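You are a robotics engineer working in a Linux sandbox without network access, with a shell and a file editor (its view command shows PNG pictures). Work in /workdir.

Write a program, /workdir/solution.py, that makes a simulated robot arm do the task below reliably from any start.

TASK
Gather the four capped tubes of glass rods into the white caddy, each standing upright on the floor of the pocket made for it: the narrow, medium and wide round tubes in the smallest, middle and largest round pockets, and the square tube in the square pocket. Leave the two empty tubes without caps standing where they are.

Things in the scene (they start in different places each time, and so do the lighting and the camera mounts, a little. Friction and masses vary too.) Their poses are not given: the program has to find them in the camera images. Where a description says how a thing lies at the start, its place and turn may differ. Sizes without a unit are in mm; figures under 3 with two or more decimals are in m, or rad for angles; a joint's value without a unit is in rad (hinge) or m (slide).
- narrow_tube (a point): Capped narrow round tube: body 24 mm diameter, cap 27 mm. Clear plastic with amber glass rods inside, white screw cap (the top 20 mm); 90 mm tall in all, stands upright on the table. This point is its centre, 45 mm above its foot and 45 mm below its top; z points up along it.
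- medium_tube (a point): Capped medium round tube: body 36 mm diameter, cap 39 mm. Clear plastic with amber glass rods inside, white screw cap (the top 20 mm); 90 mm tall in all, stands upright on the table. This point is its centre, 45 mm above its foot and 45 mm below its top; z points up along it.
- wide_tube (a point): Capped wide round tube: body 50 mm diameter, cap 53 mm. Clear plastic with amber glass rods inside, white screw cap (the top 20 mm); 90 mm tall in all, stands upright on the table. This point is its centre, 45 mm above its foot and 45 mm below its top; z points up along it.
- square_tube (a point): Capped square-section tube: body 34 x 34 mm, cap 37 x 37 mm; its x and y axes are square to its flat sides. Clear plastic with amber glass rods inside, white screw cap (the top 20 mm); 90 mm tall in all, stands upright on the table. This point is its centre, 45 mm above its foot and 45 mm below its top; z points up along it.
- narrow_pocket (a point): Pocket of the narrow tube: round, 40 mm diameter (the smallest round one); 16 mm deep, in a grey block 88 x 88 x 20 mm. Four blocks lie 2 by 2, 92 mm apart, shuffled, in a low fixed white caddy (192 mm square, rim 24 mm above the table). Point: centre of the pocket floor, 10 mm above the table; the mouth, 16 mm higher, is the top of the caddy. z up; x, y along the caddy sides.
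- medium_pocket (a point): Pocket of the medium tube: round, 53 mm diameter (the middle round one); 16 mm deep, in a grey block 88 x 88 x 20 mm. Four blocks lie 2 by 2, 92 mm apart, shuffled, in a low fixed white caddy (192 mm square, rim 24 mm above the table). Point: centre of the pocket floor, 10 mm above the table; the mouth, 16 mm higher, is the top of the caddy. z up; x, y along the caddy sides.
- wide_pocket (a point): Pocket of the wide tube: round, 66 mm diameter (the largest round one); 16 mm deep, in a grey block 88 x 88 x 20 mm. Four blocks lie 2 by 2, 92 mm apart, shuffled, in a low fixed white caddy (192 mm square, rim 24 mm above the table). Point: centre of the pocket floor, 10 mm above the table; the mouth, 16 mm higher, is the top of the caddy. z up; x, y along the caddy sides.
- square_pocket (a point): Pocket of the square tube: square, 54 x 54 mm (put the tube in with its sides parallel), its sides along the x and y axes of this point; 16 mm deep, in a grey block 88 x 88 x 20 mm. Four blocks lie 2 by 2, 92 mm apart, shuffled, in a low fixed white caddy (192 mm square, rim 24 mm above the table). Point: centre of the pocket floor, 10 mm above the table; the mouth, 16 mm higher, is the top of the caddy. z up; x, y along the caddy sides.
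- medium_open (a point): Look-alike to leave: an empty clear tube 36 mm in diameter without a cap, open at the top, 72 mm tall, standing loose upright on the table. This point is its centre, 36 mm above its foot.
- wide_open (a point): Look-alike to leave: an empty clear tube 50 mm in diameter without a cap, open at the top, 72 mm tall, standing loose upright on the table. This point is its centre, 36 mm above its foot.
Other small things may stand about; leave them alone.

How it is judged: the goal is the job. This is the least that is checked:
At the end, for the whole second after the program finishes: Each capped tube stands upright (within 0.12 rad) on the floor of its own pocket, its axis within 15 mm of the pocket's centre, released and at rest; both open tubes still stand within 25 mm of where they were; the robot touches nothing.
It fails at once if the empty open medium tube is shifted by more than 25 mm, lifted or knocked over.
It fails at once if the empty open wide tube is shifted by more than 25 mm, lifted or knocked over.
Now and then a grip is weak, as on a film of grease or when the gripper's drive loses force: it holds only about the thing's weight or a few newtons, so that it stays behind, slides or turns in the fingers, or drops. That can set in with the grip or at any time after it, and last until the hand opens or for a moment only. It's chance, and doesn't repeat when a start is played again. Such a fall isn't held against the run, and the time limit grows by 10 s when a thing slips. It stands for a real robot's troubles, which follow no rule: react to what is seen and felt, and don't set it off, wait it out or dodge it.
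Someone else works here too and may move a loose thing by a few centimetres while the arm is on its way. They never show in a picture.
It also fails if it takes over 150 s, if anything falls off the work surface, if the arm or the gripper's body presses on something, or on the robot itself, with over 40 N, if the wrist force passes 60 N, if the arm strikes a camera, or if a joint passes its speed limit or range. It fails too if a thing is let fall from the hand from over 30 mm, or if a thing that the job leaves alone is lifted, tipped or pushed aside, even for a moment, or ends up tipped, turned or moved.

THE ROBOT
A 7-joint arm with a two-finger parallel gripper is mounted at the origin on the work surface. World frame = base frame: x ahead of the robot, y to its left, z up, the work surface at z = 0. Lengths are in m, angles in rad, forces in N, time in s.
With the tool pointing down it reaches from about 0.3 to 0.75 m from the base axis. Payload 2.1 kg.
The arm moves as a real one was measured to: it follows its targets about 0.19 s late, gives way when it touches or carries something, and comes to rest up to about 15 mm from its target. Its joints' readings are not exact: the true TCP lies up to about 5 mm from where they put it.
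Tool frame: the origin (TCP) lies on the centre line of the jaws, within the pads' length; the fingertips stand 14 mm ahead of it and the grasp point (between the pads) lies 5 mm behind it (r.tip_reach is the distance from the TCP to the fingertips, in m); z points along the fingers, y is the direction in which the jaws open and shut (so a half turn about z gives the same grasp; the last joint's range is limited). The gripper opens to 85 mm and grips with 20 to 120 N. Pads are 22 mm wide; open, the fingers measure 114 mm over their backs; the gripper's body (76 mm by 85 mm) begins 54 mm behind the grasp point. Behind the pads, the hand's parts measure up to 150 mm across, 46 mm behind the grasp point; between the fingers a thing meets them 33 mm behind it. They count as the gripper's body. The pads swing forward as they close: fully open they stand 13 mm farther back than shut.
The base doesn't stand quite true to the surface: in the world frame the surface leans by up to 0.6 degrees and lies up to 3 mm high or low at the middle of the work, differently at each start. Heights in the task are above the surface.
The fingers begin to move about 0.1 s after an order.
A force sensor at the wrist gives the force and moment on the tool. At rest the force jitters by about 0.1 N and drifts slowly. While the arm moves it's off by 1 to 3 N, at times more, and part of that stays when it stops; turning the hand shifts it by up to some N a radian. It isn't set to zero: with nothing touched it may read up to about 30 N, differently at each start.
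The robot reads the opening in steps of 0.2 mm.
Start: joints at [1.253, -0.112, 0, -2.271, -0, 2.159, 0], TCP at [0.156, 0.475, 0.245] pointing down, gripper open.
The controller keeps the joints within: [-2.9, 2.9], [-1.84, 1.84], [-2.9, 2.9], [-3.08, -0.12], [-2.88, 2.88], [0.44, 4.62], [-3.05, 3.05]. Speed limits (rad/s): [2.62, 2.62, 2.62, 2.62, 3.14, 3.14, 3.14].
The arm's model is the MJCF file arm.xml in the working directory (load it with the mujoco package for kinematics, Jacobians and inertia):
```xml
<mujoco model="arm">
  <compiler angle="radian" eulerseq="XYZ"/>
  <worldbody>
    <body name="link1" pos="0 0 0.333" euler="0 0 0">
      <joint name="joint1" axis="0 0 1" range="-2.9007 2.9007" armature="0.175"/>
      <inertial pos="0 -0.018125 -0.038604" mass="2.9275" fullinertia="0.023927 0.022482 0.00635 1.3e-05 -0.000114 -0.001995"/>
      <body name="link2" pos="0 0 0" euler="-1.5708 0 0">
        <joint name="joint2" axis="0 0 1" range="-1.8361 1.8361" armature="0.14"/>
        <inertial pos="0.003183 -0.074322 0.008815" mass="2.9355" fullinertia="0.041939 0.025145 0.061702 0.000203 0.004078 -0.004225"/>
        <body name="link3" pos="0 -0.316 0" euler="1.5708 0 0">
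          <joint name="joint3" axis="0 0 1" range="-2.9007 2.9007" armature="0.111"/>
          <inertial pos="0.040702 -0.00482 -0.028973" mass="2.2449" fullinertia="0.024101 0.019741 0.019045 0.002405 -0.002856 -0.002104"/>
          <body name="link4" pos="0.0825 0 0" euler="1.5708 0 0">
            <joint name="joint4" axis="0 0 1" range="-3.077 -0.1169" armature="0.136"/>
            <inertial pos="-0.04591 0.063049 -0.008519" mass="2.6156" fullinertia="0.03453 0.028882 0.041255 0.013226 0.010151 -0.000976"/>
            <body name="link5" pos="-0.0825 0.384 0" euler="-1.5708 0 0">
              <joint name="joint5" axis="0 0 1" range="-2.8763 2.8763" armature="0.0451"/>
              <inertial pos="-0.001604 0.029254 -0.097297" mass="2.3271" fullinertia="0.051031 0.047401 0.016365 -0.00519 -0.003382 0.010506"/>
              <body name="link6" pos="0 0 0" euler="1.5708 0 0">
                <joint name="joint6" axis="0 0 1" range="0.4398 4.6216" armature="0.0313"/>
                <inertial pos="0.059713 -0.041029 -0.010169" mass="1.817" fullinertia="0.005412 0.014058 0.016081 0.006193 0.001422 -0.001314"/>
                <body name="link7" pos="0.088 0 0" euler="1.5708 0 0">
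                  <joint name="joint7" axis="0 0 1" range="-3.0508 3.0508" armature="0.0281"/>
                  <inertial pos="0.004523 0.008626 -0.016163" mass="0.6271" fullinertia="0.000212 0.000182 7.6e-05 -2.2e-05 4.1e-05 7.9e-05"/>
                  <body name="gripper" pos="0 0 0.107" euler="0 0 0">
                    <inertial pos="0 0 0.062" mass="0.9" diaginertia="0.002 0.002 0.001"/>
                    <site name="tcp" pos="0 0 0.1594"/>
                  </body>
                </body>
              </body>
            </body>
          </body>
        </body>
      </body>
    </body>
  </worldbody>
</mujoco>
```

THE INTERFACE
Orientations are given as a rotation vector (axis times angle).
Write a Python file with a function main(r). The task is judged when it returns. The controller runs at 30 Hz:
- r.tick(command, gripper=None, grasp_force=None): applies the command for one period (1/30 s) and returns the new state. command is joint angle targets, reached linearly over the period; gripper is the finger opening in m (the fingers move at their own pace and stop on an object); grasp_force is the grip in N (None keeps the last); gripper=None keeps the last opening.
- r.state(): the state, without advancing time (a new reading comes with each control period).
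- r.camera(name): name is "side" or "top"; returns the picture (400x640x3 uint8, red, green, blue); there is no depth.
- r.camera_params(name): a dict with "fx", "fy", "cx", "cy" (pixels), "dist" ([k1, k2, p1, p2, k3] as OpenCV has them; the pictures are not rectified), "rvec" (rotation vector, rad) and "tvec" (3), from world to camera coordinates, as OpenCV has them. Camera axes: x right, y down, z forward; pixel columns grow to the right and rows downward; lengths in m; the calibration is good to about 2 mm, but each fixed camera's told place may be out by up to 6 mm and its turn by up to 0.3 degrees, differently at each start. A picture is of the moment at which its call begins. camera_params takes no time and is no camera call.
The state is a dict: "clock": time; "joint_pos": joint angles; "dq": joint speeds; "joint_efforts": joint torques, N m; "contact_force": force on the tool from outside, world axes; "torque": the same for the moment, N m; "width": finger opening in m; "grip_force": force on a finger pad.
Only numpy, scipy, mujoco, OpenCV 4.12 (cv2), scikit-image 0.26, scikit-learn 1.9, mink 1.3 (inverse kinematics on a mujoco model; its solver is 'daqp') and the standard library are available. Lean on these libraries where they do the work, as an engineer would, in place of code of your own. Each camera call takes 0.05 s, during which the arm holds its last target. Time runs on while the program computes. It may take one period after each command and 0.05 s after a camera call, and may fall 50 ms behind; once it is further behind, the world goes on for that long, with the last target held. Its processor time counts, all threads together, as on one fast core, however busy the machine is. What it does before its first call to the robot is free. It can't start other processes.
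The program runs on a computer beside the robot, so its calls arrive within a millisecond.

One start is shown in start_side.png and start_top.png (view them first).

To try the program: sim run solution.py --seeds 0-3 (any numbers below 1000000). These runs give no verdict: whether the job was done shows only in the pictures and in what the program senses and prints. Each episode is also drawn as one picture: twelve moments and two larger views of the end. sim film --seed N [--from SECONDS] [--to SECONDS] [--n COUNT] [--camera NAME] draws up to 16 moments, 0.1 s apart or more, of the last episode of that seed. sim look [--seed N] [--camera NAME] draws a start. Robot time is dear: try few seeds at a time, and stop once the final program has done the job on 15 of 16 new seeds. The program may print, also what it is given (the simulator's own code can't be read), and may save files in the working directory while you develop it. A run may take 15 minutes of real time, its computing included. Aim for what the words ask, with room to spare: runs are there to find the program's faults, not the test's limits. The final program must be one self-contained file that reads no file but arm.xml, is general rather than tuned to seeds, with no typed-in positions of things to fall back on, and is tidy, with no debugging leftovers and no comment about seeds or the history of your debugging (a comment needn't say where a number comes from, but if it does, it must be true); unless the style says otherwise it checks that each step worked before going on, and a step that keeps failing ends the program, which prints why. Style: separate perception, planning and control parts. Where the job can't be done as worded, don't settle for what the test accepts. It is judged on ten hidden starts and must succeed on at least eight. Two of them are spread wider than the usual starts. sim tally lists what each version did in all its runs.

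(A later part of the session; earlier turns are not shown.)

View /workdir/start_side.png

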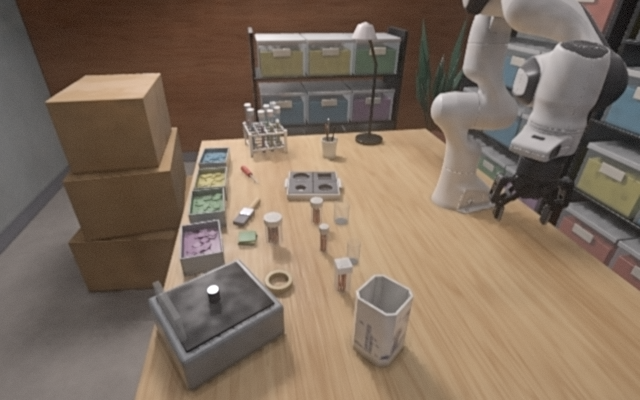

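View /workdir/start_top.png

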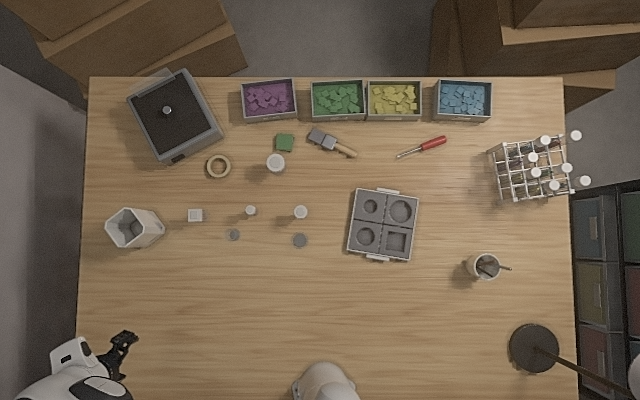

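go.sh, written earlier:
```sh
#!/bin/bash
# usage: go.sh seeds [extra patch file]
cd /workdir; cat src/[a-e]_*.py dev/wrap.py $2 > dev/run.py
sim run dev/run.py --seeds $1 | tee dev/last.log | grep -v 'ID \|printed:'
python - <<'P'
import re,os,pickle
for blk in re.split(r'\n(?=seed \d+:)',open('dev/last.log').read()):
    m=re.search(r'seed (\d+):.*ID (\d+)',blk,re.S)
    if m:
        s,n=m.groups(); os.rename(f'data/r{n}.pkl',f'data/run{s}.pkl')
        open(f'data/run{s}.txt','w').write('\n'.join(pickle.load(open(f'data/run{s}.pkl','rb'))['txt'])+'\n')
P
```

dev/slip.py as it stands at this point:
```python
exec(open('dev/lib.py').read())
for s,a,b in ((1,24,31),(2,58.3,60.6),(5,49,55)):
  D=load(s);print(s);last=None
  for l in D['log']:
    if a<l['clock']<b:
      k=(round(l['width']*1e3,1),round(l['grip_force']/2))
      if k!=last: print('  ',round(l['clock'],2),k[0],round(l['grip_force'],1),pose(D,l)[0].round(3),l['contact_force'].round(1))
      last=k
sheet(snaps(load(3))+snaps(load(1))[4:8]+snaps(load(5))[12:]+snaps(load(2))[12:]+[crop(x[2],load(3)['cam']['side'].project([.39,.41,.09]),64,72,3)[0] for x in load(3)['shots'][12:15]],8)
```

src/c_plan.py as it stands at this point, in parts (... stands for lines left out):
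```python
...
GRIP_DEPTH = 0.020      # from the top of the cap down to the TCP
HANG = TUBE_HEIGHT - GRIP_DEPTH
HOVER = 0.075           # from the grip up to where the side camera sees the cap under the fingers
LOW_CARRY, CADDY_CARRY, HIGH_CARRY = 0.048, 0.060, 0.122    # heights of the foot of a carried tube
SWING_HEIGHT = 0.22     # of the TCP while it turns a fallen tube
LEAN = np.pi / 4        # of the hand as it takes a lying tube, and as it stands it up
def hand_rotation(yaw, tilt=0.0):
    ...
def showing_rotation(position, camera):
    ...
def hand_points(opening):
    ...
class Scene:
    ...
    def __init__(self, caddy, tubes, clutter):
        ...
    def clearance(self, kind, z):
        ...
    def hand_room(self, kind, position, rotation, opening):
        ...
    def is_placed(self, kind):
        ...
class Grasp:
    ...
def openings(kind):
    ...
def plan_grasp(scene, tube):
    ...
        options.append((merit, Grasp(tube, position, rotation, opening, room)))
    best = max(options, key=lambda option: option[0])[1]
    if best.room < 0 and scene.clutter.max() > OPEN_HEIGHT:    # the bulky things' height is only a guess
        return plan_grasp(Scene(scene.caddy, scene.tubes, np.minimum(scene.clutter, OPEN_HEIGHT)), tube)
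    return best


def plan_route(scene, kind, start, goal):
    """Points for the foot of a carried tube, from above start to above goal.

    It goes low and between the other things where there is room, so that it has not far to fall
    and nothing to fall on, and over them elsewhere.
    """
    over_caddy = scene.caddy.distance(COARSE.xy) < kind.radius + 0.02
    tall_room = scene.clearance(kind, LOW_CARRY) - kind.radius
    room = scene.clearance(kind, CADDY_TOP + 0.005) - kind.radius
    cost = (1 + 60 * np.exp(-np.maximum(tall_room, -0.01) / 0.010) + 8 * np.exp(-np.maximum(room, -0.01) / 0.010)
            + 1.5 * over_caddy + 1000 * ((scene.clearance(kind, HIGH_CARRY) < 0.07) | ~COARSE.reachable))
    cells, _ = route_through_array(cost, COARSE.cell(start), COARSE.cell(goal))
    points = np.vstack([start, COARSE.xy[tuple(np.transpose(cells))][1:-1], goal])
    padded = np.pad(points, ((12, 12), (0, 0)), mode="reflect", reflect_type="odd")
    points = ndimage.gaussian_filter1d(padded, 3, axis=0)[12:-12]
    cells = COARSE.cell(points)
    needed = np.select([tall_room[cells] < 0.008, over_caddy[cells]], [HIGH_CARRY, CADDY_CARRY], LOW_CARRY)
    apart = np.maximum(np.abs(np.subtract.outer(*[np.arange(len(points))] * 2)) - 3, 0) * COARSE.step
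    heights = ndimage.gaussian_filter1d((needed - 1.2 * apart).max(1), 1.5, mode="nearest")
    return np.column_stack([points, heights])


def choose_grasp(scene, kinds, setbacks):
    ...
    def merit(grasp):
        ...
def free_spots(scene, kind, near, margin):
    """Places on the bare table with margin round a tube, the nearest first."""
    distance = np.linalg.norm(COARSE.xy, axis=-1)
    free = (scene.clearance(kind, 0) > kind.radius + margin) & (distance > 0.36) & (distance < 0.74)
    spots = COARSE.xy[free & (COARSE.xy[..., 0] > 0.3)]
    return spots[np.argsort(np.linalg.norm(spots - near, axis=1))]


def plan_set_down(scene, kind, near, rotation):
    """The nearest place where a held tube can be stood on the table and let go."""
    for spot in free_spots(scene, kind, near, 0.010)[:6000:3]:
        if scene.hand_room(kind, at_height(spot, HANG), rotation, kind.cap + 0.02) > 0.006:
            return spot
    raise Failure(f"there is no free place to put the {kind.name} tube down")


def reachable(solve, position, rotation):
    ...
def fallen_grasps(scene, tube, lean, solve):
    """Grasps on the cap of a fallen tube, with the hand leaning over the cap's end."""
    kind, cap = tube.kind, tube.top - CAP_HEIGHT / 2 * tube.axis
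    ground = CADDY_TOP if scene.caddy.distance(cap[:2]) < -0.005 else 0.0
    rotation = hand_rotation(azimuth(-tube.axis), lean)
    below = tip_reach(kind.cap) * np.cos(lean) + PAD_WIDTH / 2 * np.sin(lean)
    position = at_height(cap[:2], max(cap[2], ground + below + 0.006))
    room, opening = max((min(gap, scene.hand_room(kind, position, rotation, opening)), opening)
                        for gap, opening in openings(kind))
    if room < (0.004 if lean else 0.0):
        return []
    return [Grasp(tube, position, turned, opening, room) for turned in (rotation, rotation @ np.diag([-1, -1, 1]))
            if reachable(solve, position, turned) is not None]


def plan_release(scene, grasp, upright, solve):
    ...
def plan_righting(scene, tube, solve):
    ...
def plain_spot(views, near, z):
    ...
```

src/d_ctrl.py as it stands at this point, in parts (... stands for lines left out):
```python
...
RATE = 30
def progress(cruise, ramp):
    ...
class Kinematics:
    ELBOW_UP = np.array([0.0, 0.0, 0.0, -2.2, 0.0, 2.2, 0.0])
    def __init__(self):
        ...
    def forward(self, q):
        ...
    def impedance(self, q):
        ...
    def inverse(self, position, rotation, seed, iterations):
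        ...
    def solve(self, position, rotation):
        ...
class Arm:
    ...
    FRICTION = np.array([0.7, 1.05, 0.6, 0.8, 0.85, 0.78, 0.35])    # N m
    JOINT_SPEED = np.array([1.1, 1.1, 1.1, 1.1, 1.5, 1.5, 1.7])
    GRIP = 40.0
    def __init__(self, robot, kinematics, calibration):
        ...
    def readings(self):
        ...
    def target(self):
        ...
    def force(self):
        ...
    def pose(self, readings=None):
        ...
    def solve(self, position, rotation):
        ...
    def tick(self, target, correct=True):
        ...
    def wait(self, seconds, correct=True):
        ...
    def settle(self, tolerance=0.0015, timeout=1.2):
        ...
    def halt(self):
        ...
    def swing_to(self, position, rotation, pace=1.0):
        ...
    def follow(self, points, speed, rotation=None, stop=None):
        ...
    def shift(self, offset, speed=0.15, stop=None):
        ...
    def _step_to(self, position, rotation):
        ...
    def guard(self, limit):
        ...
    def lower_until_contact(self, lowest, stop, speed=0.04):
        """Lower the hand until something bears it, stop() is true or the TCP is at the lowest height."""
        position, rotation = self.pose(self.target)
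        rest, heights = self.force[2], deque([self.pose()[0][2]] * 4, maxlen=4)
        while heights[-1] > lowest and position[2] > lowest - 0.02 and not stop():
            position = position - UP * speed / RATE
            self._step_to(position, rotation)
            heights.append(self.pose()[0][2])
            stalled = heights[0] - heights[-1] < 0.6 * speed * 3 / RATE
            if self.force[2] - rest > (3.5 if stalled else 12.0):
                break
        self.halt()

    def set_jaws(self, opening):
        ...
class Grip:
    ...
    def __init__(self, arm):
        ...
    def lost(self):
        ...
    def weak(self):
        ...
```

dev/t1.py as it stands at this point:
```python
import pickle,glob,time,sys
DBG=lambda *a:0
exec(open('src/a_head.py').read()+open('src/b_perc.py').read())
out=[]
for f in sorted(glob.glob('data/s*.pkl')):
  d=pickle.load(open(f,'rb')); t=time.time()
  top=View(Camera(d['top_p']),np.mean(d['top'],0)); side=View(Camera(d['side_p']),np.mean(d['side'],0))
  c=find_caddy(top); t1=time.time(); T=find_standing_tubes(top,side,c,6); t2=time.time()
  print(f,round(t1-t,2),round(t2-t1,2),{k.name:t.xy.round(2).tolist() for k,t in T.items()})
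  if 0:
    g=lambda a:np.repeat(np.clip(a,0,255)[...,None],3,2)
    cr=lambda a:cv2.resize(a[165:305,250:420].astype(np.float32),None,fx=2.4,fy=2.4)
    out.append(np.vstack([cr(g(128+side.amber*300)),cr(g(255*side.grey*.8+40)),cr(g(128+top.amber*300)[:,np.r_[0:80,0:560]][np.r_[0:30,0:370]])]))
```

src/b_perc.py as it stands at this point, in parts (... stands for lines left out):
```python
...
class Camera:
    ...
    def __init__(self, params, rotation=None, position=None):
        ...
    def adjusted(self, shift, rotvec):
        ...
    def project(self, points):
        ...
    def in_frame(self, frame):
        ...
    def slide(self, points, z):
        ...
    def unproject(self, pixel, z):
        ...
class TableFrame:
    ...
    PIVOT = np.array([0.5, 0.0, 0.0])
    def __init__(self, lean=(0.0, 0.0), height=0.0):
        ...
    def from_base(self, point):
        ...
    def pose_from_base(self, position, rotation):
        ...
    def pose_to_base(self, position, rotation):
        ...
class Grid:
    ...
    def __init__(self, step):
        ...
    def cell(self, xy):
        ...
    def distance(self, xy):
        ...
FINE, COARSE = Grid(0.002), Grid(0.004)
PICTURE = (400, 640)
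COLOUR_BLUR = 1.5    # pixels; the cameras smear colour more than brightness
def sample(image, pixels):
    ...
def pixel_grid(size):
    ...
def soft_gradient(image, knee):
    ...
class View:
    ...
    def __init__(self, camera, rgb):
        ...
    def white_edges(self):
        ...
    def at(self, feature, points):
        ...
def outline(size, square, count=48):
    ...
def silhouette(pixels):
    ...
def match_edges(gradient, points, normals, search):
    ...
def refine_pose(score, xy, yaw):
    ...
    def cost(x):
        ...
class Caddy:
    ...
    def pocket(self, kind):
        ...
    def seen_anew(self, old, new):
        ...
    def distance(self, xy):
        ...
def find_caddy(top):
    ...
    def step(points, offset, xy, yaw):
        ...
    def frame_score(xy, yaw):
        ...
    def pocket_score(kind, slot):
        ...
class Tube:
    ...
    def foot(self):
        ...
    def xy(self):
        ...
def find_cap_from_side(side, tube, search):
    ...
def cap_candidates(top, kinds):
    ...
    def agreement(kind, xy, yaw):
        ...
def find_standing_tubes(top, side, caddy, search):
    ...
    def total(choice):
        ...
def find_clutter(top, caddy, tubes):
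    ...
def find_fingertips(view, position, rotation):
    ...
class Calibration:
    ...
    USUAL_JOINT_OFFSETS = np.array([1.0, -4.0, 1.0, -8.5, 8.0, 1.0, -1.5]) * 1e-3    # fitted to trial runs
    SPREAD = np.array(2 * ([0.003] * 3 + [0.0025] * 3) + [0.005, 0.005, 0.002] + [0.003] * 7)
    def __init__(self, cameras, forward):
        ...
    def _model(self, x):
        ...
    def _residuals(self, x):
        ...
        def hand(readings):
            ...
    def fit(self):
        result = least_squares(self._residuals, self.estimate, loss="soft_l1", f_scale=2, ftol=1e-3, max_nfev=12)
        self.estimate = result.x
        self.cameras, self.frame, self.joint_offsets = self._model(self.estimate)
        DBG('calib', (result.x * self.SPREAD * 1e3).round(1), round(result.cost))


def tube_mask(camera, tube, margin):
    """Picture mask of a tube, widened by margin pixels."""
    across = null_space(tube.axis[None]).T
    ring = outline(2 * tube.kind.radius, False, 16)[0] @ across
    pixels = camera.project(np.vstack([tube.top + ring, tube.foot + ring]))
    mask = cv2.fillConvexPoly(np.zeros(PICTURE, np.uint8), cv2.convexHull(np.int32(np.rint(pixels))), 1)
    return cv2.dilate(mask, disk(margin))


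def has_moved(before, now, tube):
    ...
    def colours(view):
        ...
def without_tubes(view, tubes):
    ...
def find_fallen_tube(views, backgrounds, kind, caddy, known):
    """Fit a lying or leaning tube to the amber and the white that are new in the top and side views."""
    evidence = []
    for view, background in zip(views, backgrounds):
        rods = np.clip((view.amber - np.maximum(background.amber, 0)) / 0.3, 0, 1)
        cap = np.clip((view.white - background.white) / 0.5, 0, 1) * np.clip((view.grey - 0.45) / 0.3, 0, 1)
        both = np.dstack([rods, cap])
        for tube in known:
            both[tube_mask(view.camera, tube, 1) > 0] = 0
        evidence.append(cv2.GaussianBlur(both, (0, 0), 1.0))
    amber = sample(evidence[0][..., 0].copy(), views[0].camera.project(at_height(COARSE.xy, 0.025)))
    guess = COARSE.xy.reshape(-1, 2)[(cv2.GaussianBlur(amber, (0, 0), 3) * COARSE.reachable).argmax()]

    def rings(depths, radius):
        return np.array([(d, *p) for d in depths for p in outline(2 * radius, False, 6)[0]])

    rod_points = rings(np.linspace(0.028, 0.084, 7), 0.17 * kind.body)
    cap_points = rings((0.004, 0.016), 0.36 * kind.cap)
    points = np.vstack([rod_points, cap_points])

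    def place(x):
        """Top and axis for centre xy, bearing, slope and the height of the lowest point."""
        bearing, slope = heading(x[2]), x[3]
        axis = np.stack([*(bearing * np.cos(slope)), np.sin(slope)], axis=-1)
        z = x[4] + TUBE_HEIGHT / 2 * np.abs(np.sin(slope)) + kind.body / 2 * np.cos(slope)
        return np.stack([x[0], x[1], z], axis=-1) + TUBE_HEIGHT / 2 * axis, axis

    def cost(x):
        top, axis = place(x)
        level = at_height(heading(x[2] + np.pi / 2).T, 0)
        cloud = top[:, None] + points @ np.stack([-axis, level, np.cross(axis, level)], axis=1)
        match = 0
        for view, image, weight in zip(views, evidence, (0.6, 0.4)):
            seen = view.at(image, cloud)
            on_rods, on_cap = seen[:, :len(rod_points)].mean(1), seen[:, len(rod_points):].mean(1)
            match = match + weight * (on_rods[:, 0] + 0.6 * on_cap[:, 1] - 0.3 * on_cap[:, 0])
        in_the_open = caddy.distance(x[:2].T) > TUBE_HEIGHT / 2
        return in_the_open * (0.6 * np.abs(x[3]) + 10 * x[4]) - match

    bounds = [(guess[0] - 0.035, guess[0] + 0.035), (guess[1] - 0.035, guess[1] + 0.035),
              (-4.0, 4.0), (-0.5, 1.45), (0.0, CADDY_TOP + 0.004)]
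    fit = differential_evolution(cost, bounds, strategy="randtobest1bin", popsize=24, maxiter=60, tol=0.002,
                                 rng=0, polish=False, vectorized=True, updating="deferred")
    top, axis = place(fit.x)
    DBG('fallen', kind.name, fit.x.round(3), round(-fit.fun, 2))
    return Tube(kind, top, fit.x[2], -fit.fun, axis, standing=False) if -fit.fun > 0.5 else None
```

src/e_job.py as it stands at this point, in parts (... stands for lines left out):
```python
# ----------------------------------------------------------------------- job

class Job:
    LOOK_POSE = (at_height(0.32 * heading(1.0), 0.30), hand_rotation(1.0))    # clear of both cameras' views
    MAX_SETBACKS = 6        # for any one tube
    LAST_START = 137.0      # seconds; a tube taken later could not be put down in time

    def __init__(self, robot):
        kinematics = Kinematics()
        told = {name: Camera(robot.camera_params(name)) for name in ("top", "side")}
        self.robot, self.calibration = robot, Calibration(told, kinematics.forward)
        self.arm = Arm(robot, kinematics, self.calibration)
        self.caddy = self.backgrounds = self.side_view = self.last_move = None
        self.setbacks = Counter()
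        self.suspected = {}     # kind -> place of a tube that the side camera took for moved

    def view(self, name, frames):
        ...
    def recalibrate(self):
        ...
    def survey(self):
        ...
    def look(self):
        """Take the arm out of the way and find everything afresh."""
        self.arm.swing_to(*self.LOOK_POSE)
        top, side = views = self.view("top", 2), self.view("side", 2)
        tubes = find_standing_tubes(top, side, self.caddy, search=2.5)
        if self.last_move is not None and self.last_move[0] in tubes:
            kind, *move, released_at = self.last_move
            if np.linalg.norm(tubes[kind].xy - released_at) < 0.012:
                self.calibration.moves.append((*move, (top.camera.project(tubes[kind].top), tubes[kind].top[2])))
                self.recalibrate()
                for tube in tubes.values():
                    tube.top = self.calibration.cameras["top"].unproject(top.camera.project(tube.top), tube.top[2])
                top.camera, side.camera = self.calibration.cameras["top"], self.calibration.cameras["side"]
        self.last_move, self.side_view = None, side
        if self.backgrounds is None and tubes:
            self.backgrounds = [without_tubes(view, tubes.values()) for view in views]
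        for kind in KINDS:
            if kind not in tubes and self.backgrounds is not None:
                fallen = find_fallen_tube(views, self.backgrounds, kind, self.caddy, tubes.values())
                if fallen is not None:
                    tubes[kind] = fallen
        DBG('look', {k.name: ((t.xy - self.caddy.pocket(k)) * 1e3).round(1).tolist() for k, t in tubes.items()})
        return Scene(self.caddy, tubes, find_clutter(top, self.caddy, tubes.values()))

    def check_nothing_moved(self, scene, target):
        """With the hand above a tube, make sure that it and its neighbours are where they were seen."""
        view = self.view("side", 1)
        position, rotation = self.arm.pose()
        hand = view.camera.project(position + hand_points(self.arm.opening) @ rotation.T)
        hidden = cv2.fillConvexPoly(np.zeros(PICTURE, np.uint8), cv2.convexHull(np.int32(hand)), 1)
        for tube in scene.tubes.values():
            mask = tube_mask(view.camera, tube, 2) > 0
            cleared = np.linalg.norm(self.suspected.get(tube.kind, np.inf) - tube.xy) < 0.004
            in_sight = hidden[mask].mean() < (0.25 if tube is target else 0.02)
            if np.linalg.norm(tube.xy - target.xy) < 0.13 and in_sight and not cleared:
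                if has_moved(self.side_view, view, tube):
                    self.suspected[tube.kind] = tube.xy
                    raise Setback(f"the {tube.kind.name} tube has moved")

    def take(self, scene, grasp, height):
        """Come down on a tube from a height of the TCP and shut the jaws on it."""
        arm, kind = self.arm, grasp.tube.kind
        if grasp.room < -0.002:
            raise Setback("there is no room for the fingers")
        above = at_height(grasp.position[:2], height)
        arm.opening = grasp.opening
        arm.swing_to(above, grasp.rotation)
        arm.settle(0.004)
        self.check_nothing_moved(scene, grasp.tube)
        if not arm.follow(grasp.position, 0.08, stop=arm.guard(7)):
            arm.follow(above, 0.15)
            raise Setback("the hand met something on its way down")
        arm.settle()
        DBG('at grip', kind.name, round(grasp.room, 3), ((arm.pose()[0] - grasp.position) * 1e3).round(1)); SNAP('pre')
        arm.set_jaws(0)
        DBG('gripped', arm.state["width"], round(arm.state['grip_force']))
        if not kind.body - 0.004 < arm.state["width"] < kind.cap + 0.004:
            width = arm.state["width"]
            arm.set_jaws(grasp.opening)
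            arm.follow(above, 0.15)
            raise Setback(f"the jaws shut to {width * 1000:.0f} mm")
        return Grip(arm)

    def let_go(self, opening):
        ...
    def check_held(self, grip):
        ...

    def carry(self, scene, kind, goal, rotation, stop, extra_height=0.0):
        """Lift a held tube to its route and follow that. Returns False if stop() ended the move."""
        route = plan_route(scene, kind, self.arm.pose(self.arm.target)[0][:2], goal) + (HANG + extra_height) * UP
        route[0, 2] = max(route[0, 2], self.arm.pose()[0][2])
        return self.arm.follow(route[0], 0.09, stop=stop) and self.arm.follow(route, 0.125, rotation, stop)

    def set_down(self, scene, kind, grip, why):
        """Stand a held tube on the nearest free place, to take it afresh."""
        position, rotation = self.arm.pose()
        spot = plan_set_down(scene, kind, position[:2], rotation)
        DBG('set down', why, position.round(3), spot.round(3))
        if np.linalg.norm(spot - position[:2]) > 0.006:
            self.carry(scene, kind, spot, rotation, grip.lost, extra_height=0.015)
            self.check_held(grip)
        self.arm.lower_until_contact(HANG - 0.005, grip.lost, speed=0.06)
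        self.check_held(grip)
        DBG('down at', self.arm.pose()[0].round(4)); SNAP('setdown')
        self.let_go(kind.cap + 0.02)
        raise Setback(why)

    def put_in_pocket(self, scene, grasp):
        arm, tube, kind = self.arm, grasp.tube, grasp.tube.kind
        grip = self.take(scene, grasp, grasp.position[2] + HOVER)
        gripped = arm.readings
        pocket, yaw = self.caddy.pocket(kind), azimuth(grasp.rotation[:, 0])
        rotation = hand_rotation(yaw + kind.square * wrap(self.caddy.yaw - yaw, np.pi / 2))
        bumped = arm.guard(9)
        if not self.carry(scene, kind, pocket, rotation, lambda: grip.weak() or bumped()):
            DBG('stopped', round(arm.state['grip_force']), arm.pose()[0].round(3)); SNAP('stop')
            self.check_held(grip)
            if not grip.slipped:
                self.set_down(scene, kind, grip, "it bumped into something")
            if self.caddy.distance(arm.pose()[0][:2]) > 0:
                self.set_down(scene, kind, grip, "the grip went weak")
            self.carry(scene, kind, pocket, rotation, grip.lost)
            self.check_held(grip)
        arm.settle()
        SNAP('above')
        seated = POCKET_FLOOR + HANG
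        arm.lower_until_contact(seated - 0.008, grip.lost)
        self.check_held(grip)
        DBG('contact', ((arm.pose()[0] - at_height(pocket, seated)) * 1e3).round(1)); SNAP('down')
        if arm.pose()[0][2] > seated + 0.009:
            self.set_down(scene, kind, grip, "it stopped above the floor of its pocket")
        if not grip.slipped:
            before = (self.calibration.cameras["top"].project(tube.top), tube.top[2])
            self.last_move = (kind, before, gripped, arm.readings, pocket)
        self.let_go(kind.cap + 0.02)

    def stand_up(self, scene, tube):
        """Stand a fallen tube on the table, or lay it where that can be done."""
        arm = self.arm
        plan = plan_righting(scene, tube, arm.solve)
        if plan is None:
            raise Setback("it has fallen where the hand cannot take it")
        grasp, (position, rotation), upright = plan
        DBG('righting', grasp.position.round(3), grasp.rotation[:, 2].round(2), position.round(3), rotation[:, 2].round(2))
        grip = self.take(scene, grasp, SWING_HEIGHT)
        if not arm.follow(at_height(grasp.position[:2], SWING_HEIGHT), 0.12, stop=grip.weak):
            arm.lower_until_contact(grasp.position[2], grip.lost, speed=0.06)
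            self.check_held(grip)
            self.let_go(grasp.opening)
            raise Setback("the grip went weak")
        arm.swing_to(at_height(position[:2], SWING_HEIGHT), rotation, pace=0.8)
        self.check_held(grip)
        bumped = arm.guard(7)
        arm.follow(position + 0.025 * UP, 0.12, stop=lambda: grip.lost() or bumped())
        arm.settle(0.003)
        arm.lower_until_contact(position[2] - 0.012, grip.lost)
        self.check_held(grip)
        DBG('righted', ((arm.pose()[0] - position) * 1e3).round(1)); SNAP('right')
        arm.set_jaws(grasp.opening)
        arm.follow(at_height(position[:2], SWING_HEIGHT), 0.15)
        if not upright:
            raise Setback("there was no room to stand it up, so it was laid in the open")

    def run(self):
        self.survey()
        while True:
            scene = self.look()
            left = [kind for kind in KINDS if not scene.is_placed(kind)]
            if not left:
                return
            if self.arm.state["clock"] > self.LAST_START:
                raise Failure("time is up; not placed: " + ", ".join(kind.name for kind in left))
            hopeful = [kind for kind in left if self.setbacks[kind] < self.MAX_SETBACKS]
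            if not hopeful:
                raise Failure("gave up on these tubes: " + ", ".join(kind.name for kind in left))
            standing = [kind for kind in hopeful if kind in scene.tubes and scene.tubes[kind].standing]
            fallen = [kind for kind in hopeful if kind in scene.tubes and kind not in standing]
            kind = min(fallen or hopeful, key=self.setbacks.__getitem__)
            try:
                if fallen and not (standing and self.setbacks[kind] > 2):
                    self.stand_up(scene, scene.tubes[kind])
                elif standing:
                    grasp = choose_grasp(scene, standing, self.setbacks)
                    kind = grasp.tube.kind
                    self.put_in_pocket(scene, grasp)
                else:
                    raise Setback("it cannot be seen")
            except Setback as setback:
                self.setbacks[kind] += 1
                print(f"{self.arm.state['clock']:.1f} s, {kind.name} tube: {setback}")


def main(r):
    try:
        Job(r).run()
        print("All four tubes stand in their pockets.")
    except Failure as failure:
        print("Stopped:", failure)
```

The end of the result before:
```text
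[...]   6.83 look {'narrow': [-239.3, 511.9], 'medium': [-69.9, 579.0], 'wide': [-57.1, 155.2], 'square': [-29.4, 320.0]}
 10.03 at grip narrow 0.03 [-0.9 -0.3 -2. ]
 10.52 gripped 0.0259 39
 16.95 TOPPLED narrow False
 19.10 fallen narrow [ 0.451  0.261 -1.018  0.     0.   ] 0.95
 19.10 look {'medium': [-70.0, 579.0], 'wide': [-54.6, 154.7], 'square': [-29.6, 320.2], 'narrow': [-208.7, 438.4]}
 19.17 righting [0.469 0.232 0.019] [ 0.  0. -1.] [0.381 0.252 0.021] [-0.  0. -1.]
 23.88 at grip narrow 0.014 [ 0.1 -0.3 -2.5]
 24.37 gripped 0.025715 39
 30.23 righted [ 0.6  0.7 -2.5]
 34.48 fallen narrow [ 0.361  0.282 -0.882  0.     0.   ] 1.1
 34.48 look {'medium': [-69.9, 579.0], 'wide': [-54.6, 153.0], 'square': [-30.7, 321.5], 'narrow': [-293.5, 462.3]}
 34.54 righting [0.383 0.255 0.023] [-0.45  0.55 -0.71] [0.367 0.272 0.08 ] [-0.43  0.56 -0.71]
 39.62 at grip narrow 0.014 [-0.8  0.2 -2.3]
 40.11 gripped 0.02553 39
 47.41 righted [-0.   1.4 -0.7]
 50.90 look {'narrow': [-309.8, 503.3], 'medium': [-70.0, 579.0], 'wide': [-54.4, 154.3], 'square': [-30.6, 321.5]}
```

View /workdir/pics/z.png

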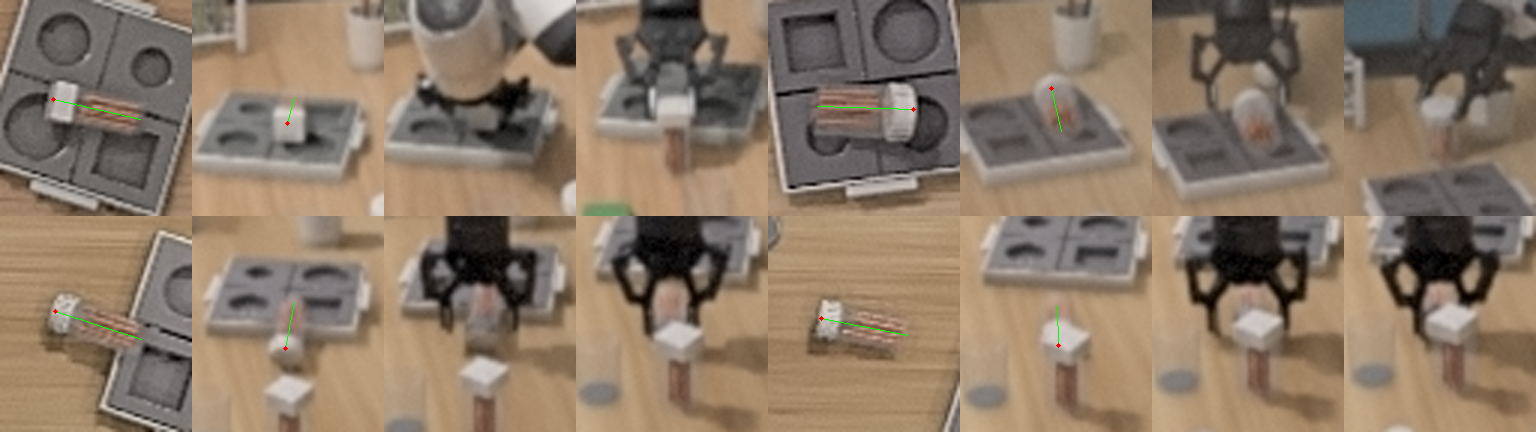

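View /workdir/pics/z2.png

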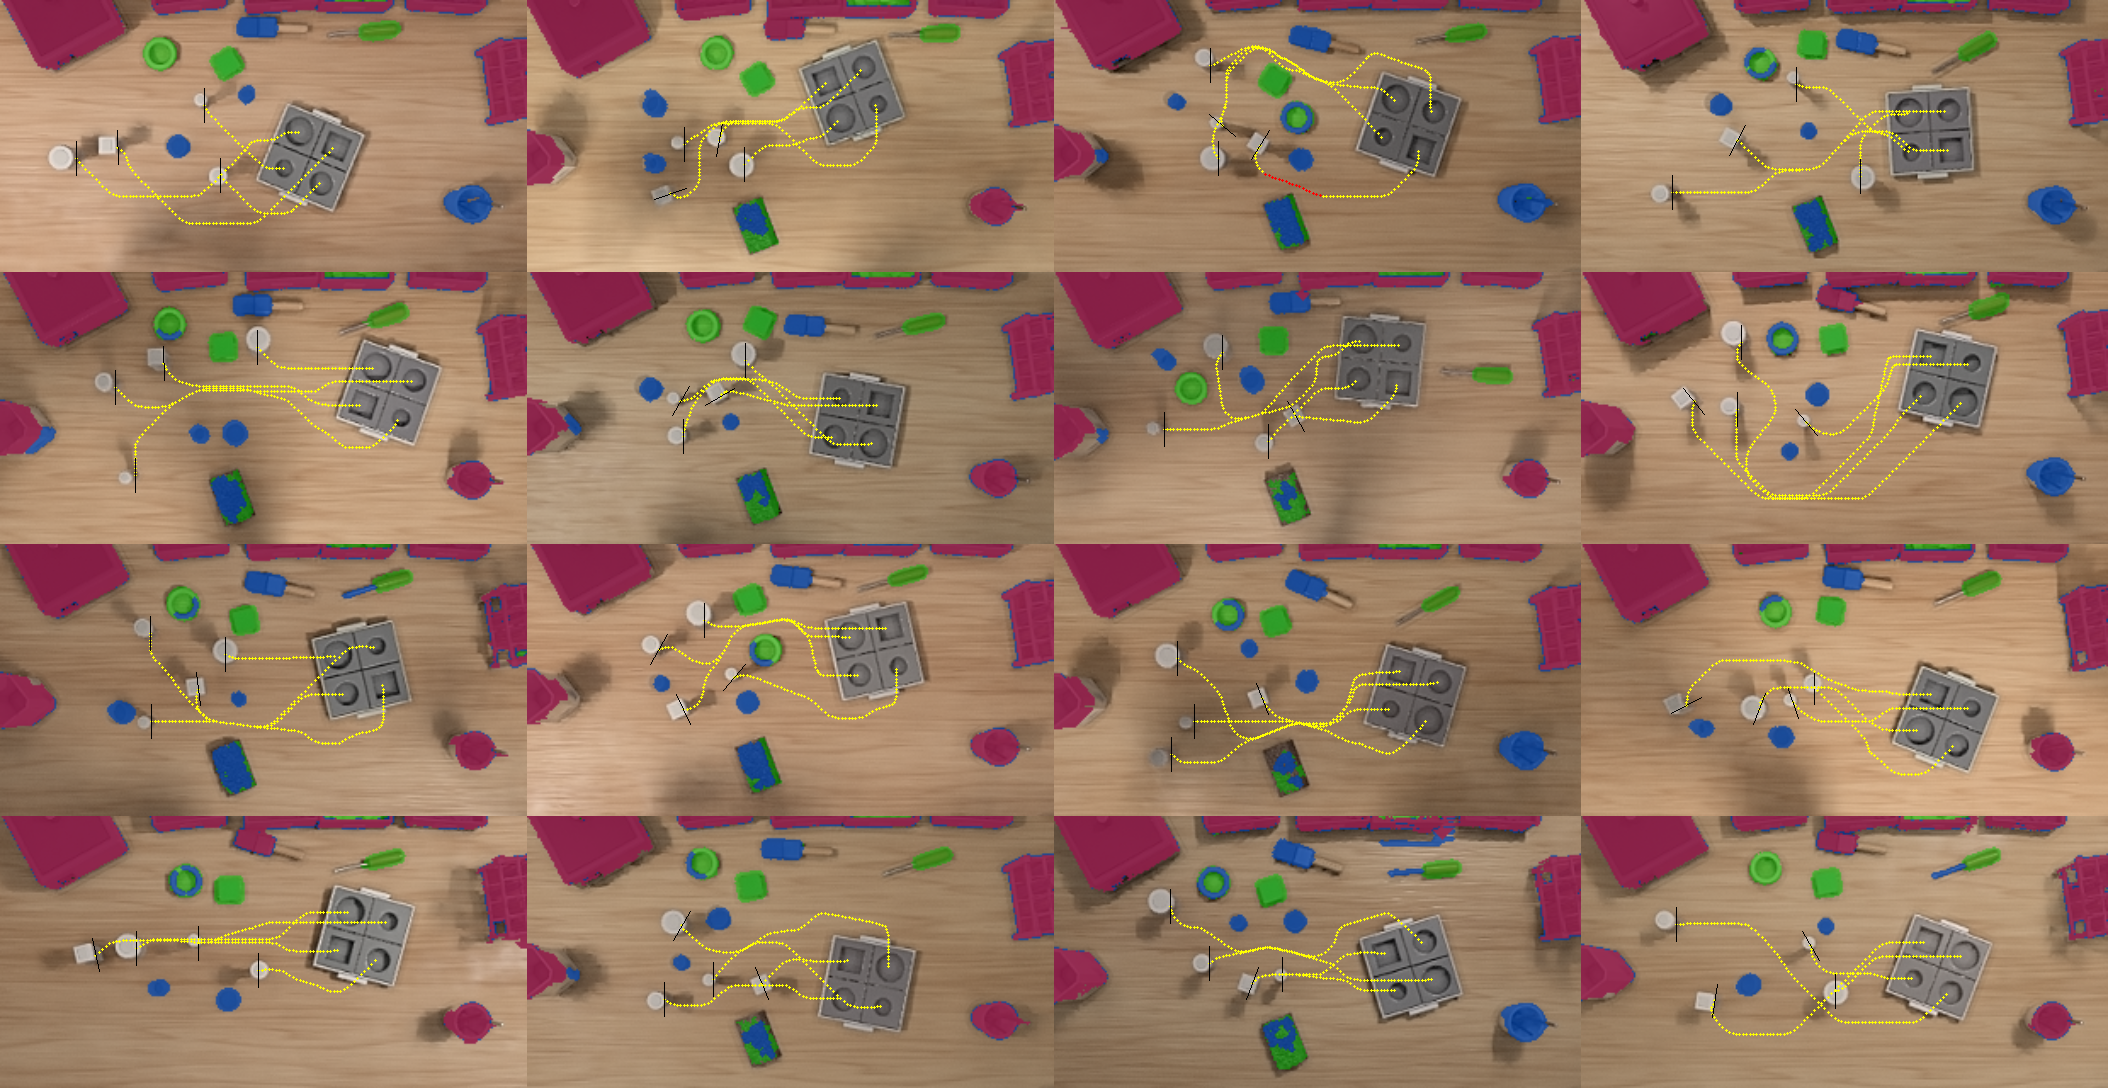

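```bash
cd /workdir; cat > dev/slip.py <<'E'
exec(open('dev/lib.py').read())
D=load(sys.argv[1]);last=None
for a,b in zip(sys.argv[2::2],sys.argv[3::2]):
  n=0
  for l in D['log']:
    if float(a)<l['clock']<float(b):
      k=(round(l['width']*1e3,1),round(l['grip_force']/3))
      if k!=last and l['width']>.015: p,R=pose(D,l);print('  ',round(l['clock'],2),k[0],round(l['grip_force'],1),p.round(3),R[:,2].round(2),l['contact_force'].round(1))
      last=k
sheet(snaps(D),8)
E
python dev/slip.py 24 41.5 48.2 56.5 60.5 119 125.3
```

View /workdir/pics/z.png

```text
   41.51 25.2 39.1 [0.298 0.343 0.021] [ 0.47 -0.53 -0.7 ] [-0.8 -1.5  4.9]
   45.24 26.1 15.5 [0.29  0.333 0.204] [-0.56  0.35 -0.75] [-1.1 -2.8  3.2]
   45.27 26.3 11.1 [0.294 0.335 0.207] [-0.56  0.38 -0.74] [-0.7 -2.4  3.8]
   45.34 26.5 10.2 [0.3   0.337 0.211] [-0.55  0.42 -0.72] [ 0.2 -3.3  2.6]
   47.88 26.5 7.1 [0.307 0.342 0.071] [-0.54  0.46 -0.71] [-0.4 -2.3  4.3]
   47.94 26.3 5.7 [0.307 0.342 0.069] [-0.54  0.46 -0.71] [-0.4 -1.8  3.8]
   47.98 24.4 0.0 [0.308 0.342 0.067] [-0.53  0.46 -0.71] [ 0.2 -1.9  4.1]
   48.01 19.1 0.0 [0.308 0.341 0.066] [-0.53  0.46 -0.71] [ 0.2 -1.3  3.5]
   56.53 25.2 39.1 [0.224 0.415 0.02 ] [ 0.53 -0.47 -0.7 ] [-1.1 -1.3  4.8]
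   58.7 25.2 34.0 [0.223 0.416 0.222] [ 0.54 -0.46 -0.71] [-0.9 -1.3  2.7]
   58.73 24.4 3.8 [0.223 0.416 0.222] [ 0.54 -0.46 -0.71] [-0.6 -1.6  3. ]
   58.77 19.2 0.0 [0.223 0.416 0.222] [ 0.54 -0.46 -0.71] [-1.2 -1.1  3. ]
   119.03 25.2 39.4 [0.208 0.432 0.021] [ 0.53 -0.47 -0.71] [-0.4 -1.   4.5]
```

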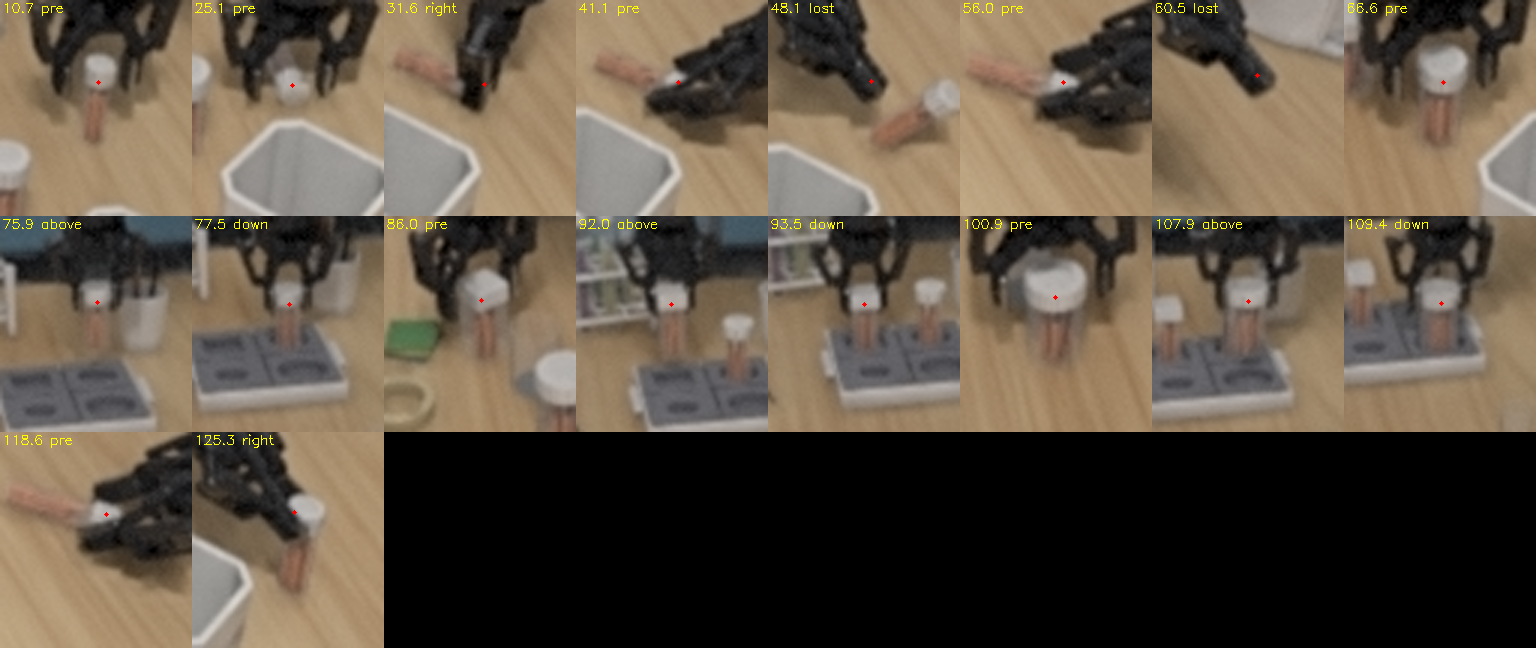

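```bash
cd /workdir; python - <<'E'
def sub(f,*pairs):
    s=open(f).read()
    for a,b in pairs:
        assert a in s,a
        s=s.replace(a,b)
    open(f,'w').write(s)
sub('src/c_plan.py',
('''    """Grasps on the cap of a fallen tube, with the hand leaning over the cap's end."""
    kind, cap = tube.kind, tube.top - CAP_HEIGHT / 2 * tube.axis
    ground = CADDY_TOP if scene.caddy.distance(cap[:2]) < -0.005 else 0.0
    rotation = hand_rotation(azimuth(-tube.axis), lean)
    below = tip_reach(kind.cap) * np.cos(lean) + PAD_WIDTH / 2 * np.sin(lean)
    position = at_height(cap[:2], max(cap[2], ground + below + 0.006))
''','''    """Grasps on a fallen tube with the hand leaning over its cap.

    The pads take the body, near the centre of mass, if the cap then clears the palm; else the cap.
    """
    kind, rotation = tube.kind, hand_rotation(azimuth(-tube.axis), lean)
    below = tip_reach(kind.cap) * np.cos(lean) + PAD_WIDTH / 2 * np.sin(lean)

    def over_axis(depth):
        point = tube.top - depth * tube.axis
        ground = CADDY_TOP if scene.caddy.distance(point[:2]) < 0.005 else 0.0
        return at_height(point[:2], max(point[2], ground + below + 0.006))

    position = over_axis(CAP_HEIGHT + 0.012)
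    lip = (np.array([tube.top, tube.top - CAP_HEIGHT * tube.axis]) - position) @ rotation
    behind = kind.cap / 2 * abs(tube.axis @ rotation[:, 0]) - lip[0, 2]
    if behind > 0.030 or abs(lip[1, 0]) < PAD_WIDTH / 2:
        position = over_axis(CAP_HEIGHT / 2)
'''),
('''def plan_set_down(scene, kind, near, rotation):
    """The nearest place where a held tube can be stood on the table and let go."""
''','''def plan_set_down(scene, tube, near, rotation):
    """The nearest place where a held tube can be stood on the table and let go."""
    kind = tube.kind
    if np.linalg.norm(near - tube.xy) < 0.008 and scene.caddy.distance(near) > 0:
        return near
'''),
('''def plan_route(''','''def pocket_rotation(caddy, grasp):
    """The hand's rotation over the pocket: as at the grasp, but a square tube is turned to fit."""
    yaw, kind = azimuth(grasp.rotation[:, 0]), grasp.tube.kind
    if kind.square:
        yaw += wrap(caddy.yaw - yaw, np.pi / 2)
    twist = yaw - azimuth(caddy.pocket(kind))
    if abs(twist) > 2.6:    # too near the end of the last joint's range
        yaw -= np.sign(twist) * np.pi / 2
    return hand_rotation(yaw)


def plan_route('''))
sub('src/d_ctrl.py',
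('''        while heights[-1] > lowest and position[2] > lowest - 0.02 and not stop():
''','''        borne = 0
        while borne < 3 and heights[-1] > lowest and position[2] > lowest - 0.02 and not stop():
'''),
('''            stalled = heights[0] - heights[-1] < 0.6 * speed * 3 / RATE
            if self.force[2] - rest > (3.5 if stalled else 12.0):
                break
''','''            stalled = heights[0] - heights[-1] < 0.6 * speed * 3 / RATE and heights[-1] > position[2] + 0.15 * speed
            borne = borne + 1 if self.force[2] - rest > (3.0 if stalled else 12.0) else 0
'''))
sub('src/b_perc.py',
("return in_the_open * (0.6 * np.abs(x[3]) + 10 * x[4]) - match","return 0.12 * np.abs(x[3]) + in_the_open * (0.5 * np.abs(x[3]) + 10 * x[4]) - match"),
("-fit.fun > 0.5","-fit.fun > 0.45"),
('''def tube_mask(''','''def find_screened_tube(top, kind, caddy, known):
    """A tube that something hides from the side camera: only a flawless cap in the top view counts."""
    caps = [cap for cap in cap_candidates(top, [kind]) if cap.score > 0.95 and caddy.distance(cap.xy) > 0
            and all(np.linalg.norm(cap.xy - tube.xy) > 0.03 for tube in known)]
    return max(caps, key=lambda cap: top.at(top.light, cap.top[None])[0], default=None)


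def tube_mask('''))
sub('src/e_job.py',
("    LAST_START = 137.0      # seconds; a tube taken later could not be put down in time","    LAST_START = 139.0      # seconds; a tube taken later could not be put down in time\n    SLIP_ALLOWANCE = 10.0   # seconds added to the time limit by a slip"),
("        self.setbacks = Counter()\n","        self.setbacks, self.grips = Counter(), []\n"),
("        return Grip(arm)\n","        self.grips.append(Grip(arm))\n        return self.grips[-1]\n"),
("> self.LAST_START:","> self.LAST_START + self.SLIP_ALLOWANCE * any(g.slipped for g in self.grips):"),
('''                fallen = find_fallen_tube(views, self.backgrounds, kind, self.caddy, tubes.values())
                if fallen is not None:
                    tubes[kind] = fallen
''','''                tube = (find_fallen_tube(views, self.backgrounds, kind, self.caddy, tubes.values())
                        or find_screened_tube(top, kind, self.caddy, tubes.values()))
                if tube is not None:
                    tubes[kind] = tube
'''),
("def set_down(self, scene, kind, grip, why):","def set_down(self, scene, tube, grip, why):"),
("        position, rotation = self.arm.pose()\n        spot = plan_set_down(scene, kind, position[:2], rotation)","        kind, (position, rotation) = tube.kind, self.arm.pose()\n        spot = plan_set_down(scene, tube, position[:2], rotation)"),
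("self.set_down(scene, kind,","self.set_down(scene, tube,"),
("HANG - 0.005, grip.lost, speed=0.06","HANG - 0.002, grip.lost, speed=0.05"),
('''        pocket, yaw = self.caddy.pocket(kind), azimuth(grasp.rotation[:, 0])
        rotation = hand_rotation(yaw + kind.square * wrap(self.caddy.yaw - yaw, np.pi / 2))
''','''        pocket, rotation = self.caddy.pocket(kind), pocket_rotation(self.caddy, grasp)
'''),
("arm.lower_until_contact(position[2] - 0.012, grip.lost)","arm.lower_until_contact(position[2] - (0.0 if grip.weak() else 0.012), grip.lost)"),
('''            left = [kind for kind in KINDS if not scene.is_placed(kind)]
            if not left:
                return
''','''            left = [kind for kind in KINDS if not scene.is_placed(kind)]
            if not left:
                return scene
'''),
('''        Job(r).run()
        print("All four tubes stand in their pockets.")
    except Failure as failure:
        print("Stopped:", failure)
''','''        scene = Job(r).run()
    except Failure as failure:
        print("Stopped:", failure)
        return
    print("All four tubes stand in their pockets; mm from the centres:", ", ".join(
        f"{kind.name} {1000 * np.linalg.norm(scene.tubes[kind].xy - scene.caddy.pocket(kind)):.1f}" for kind in KINDS))
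'''))
E
dev/go.sh 30-37;  for s in 30 31 32 33 34 35 36 37; do echo == $s; grep  'contact\|stopped\|down\|LOST\|fallen\|right\|at grip' data/run$s.txt | cut -c1-200; grep look data/run$s.txt | tail -1; done; grep -h still data/run3?.txt | awk '{print $NF}' | sort -n | tail -5
```

```text
seed 30: ran (67.08 s, 1.58 s of it while the program computed)
  peaks (forces smoothed over 0.04 s; joint_speed as a share of its limit): {'wrist_N': 9.97, 'joint_speed': 0.55}
    All four tubes stand in their pockets; mm from the centres: narrow 1.7, medium 2.2, wide 1.6, square 2.7
seed 31: ran (64.9 s, 1.47 s of it while the program computed)
  peaks (forces smoothed over 0.04 s; joint_speed as a share of its limit): {'wrist_N': 10.48, 'joint_speed': 0.54}; upsets: ['tube_narrow was moved 18 mm at 5.6 s']
    All four tubes stand in their pockets; mm from the centres: narrow 0.8, medium 3.6, wide 1.6, square 1.9
seed 32: ran (74.5 s, 1.47 s of it while the program computed)
  peaks (forces smoothed over 0.04 s; joint_speed as a share of its limit): {'wrist_N': 10.37, 'joint_speed': 0.54}
    All four tubes stand in their pockets; mm from the centres: narrow 0.9, medium 0.7, wide 3.2, square 0.4
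seed 33: ran (62.53 s, 1.4 s of it while the program computed)
  peaks (forces smoothed over 0.04 s; joint_speed as a share of its limit): {'wrist_N': 9.71, 'joint_speed': 0.55}; upsets: ['tube_narrow was moved 18 mm at 2.7 s']
    All four tubes stand in their pockets; mm from the centres: narrow 2.9, medium 3.8, wide 4.7, square 2.8
seed 34: ran (70.69 s, 1.43 s of it while the program computed)
  peaks (forces smoothed over 0.04 s; joint_speed as a share of its limit): {'wrist_N': 9.87, 'joint_speed': 0.55}
    All four tubes stand in their pockets; mm from the centres: narrow 1.0, medium 2.8, wide 4.2, square 1.3
seed 35: ran (68.48 s, 1.31 s of it while the program computed)
  peaks (forces smoothed over 0.04 s; joint_speed as a share of its limit): {'wrist_N': 11.33, 'joint_speed': 0.54}; upsets: ['tube_narrow was moved 22 mm at 2.5 s']
    All four tubes stand in their pockets; mm from the centres: narrow 3.8, medium 3.5, wide 1.5, square 1.8
seed 36: ran (63.99 s, 1.43 s of it while the program computed)
  peaks (forces smoothed over 0.04 s; joint_speed as a share of its limit): {'wrist_N': 9.77, 'joint_speed': 0.54}
    All four tubes stand in their pockets; mm from the centres: narrow 3.4, medium 4.2, wide 1.1, square 3.4
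seed 37: ran (64.28 s, 1.38 s of it while the program computed)
  peaks (forces smoothed over 0.04 s; joint_speed as a share of its limit): {'wrist_N': 9.9, 'joint_speed': 0.55}
    All four tubes stand in their pockets; mm from the centres: narrow 1.9, medium 3.5, wide 1.8, square 2.0
seed 30 drawn, picture: /workdir/pics/film_59_30.png
seed 31 drawn, picture: /workdir/pics/film_59_31.png
seed 32 drawn, picture: /workdir/pics/film_59_32.png
seed 33 drawn, picture: /workdir/pics/film_59_33.png
seed 34 drawn, picture: /workdir/pics/film_59_34.png
seed 35 drawn, picture: /workdir/pics/film_59_35.png
seed 36 drawn, picture: /workdir/pics/film_59_36.png
seed 37 drawn, picture: /workdir/pics/film_59_37.png
8 run
== 30
 10.38 at grip square 0.045 [-0.9  0.2 -2. ]
 17.52 contact [ 0.6 -0.4 -0.6]
 24.36 at grip medium 0.054 [-0.8 -0.7 -2.1]
 33.09 contact [ 0.5 -0.2 -1.2]
 40.45 at grip narrow 0.035 [-0.9  0.3 -2.2]
 48.72 contact [ 0.1 -0.3 -1.6]
 55.65 at grip wide 0.058 [-0.9 -0.3 -2.2]
 62.12 contact [ 0.3 -0.1 -1.1]
 65.65 look {'narrow': [-1.7, -0.3], 'medium': [1.9, 1.1], 'wide': [1.6, -0.4], 'square': [2.5, 1.0]}
== 31
 10.25 at grip wide 0.027 [-0.9 -0.1 -2.2]
 18.05 contact [ 0.6 -0.7 -2.6]
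 25.16 at grip narrow 0.028 [-0.1 -1.  -1.7]
 33.52 contact [-0.1 -0.5  0.1]
 40.76 at grip medium 0.047 [ 0.1 -1.2 -1.6]
 47.52 contact [ 0.5 -0.8 -1.9]
 54.47 at grip square 0.112 [-1.  -0.3 -2. ]
 59.97 contact [ 0.8  0.1 -0.9]
 63.50 look {'narrow': [-0.7, 0.4], 'medium': [1.9, 3.0], 'wide': [0.7, -1.5], 'square': [1.0, -1.6]}
== 32
 10.39 at grip narrow 0.079 [-0.5 -0.8 -2.2]
 21.19 contact [0.1 0.1 0.2]
 28.31 at grip square 0.026 [-0.9 -0.  -2. ]
 35.81 contact [ 0.   0.1 -0.9]
 43.23 at grip wide 0.02 [-0.2 -1.  -2. ]
 53.07 contact [ 0.  -0.5 -0.7]
 60.22 at grip medium 0.044 [-0.7 -0.3 -2.5]
 69.45 contact [-0.1 -0.4 -2.8]
 73.09 look {'narrow': [0.1, -0.9], 'medium': [0.4, 0.6], 'wide': [1.6, 2.8], 'square': [0.4, -0.1]}
== 33
 10.54 at grip narrow 0.036 [-0.5 -0.7 -2. ]
 17.38 contact [ 0.2 -0.8 -0.8]
 25.07 at grip wide 0.021 [ 0.1 -1.3 -1.2]
 31.31 contact [ 0.6 -0.1  2.2]
 38.19 at grip square 0.042 [-1.  -0.4 -1.9]
 44.62 contact [ 0.7 -0.8 -1.1]
 51.32 at grip medium 0.042 [-0.8 -0.5 -2. ]
 57.72 contact [ 1.3 -0.6 -0.6]
 61.17 look {'narrow': [-2.7, -1.0], 'medium': [3.6, -1.0], 'wide': [2.9, 3.7], 'square': [2.8, 0.1]}
== 34
 10.35 at grip wide 0.064 [-0.8 -0.  -2. ]
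 17.28 contact [ 0.5 -0.9 -2.6]
 24.80 at grip square 0.054 [-0.8 -0.5 -1.9]
 36.07 contact [ 0.2 -0.7 -4.2]
 43.33 at grip narrow 0.026 [-0.8 -0.5 -1.9]
 50.83 contact [ 0.6 -1.2 -2.2]
 57.73 at grip medium 0.039 [-0.8 -0.6 -1.9]
 65.57 contact [ 0.7 -0.6 -2. ]
 69.27 look {'narrow': [0.4, -0.9], 'medium': [2.8, -0.5], 'wide': [4.1, 0.9], 'square': [-0.3, 1.3]}
== 35
 10.50 at grip wide 0.024 [-0.6 -1.  -1.8]
 17.90 contact [-0.6 -0.8 -8.4]
 25.03 at grip square 0.047 [-1.  -0.1 -2. ]
 32.83 contact [-0.5 -1.5 -1.2]
 40.11 at grip medium 0.025 [-0.8 -0.6 -2.1]
 49.34 contact [-0.4 -0.7 -0.8]
 56.53 at grip narrow 0.041 [-1.  -0.3 -2. ]
 63.60 contact [-0.4 -1.1 -0.8]
 67.11 look {'narrow': [2.0, -3.3], 'medium': [0.8, -3.4], 'wide': [-0.1, -1.5], 'square': [-1.5, -1.0]}
== 36
 10.00 at grip narrow 0.024 [-0.8 -0.7 -2.1]
 18.30 contact [ 0.9 -1.  -1.2]
 25.57 at grip wide 0.02 [-0.9  0.2 -2.4]
 32.17 contact [ 0.2 -0.1 -0.9]
 39.45 at grip square 0.07 [-0.9 -0.1 -2.3]
 47.08 contact [ 1.3 -0.4 -1. ]
 53.91 at grip medium 0.029 [-0.5 -1.  -1.8]
 59.11 contact [ 1.2 -0.9 -1.4]
 62.62 look {'narrow': [2.4, -2.4], 'medium': [3.1, 2.8], 'wide': [0.8, 0.7], 'square': [3.2, -1.3]}
== 37
 10.47 at grip square 0.057 [-0.7 -0.8 -2. ]
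 19.91 contact [ 0.7 -0.7  0.3]
 26.94 at grip medium 0.026 [-1.1  0.3 -2. ]
 33.21 contact [ 0.2 -0.2 -0.7]
 40.28 at grip wide 0.071 [-0.7 -0.5 -1.8]
 46.05 contact [ 0.8  0.1 -2.8]
 52.62 at grip narrow 0.039 [-0.7 -0.6 -2.1]
 59.48 contact [ 0.8 -0.1 -0.8]
 62.92 look {'narrow': [1.9, 0.2], 'medium': [3.5, -0.3], 'wide': [1.8, 0.2], 'square': [1.6, 1.2]}
0.05
0.06
0.08
0.09
0.13
```

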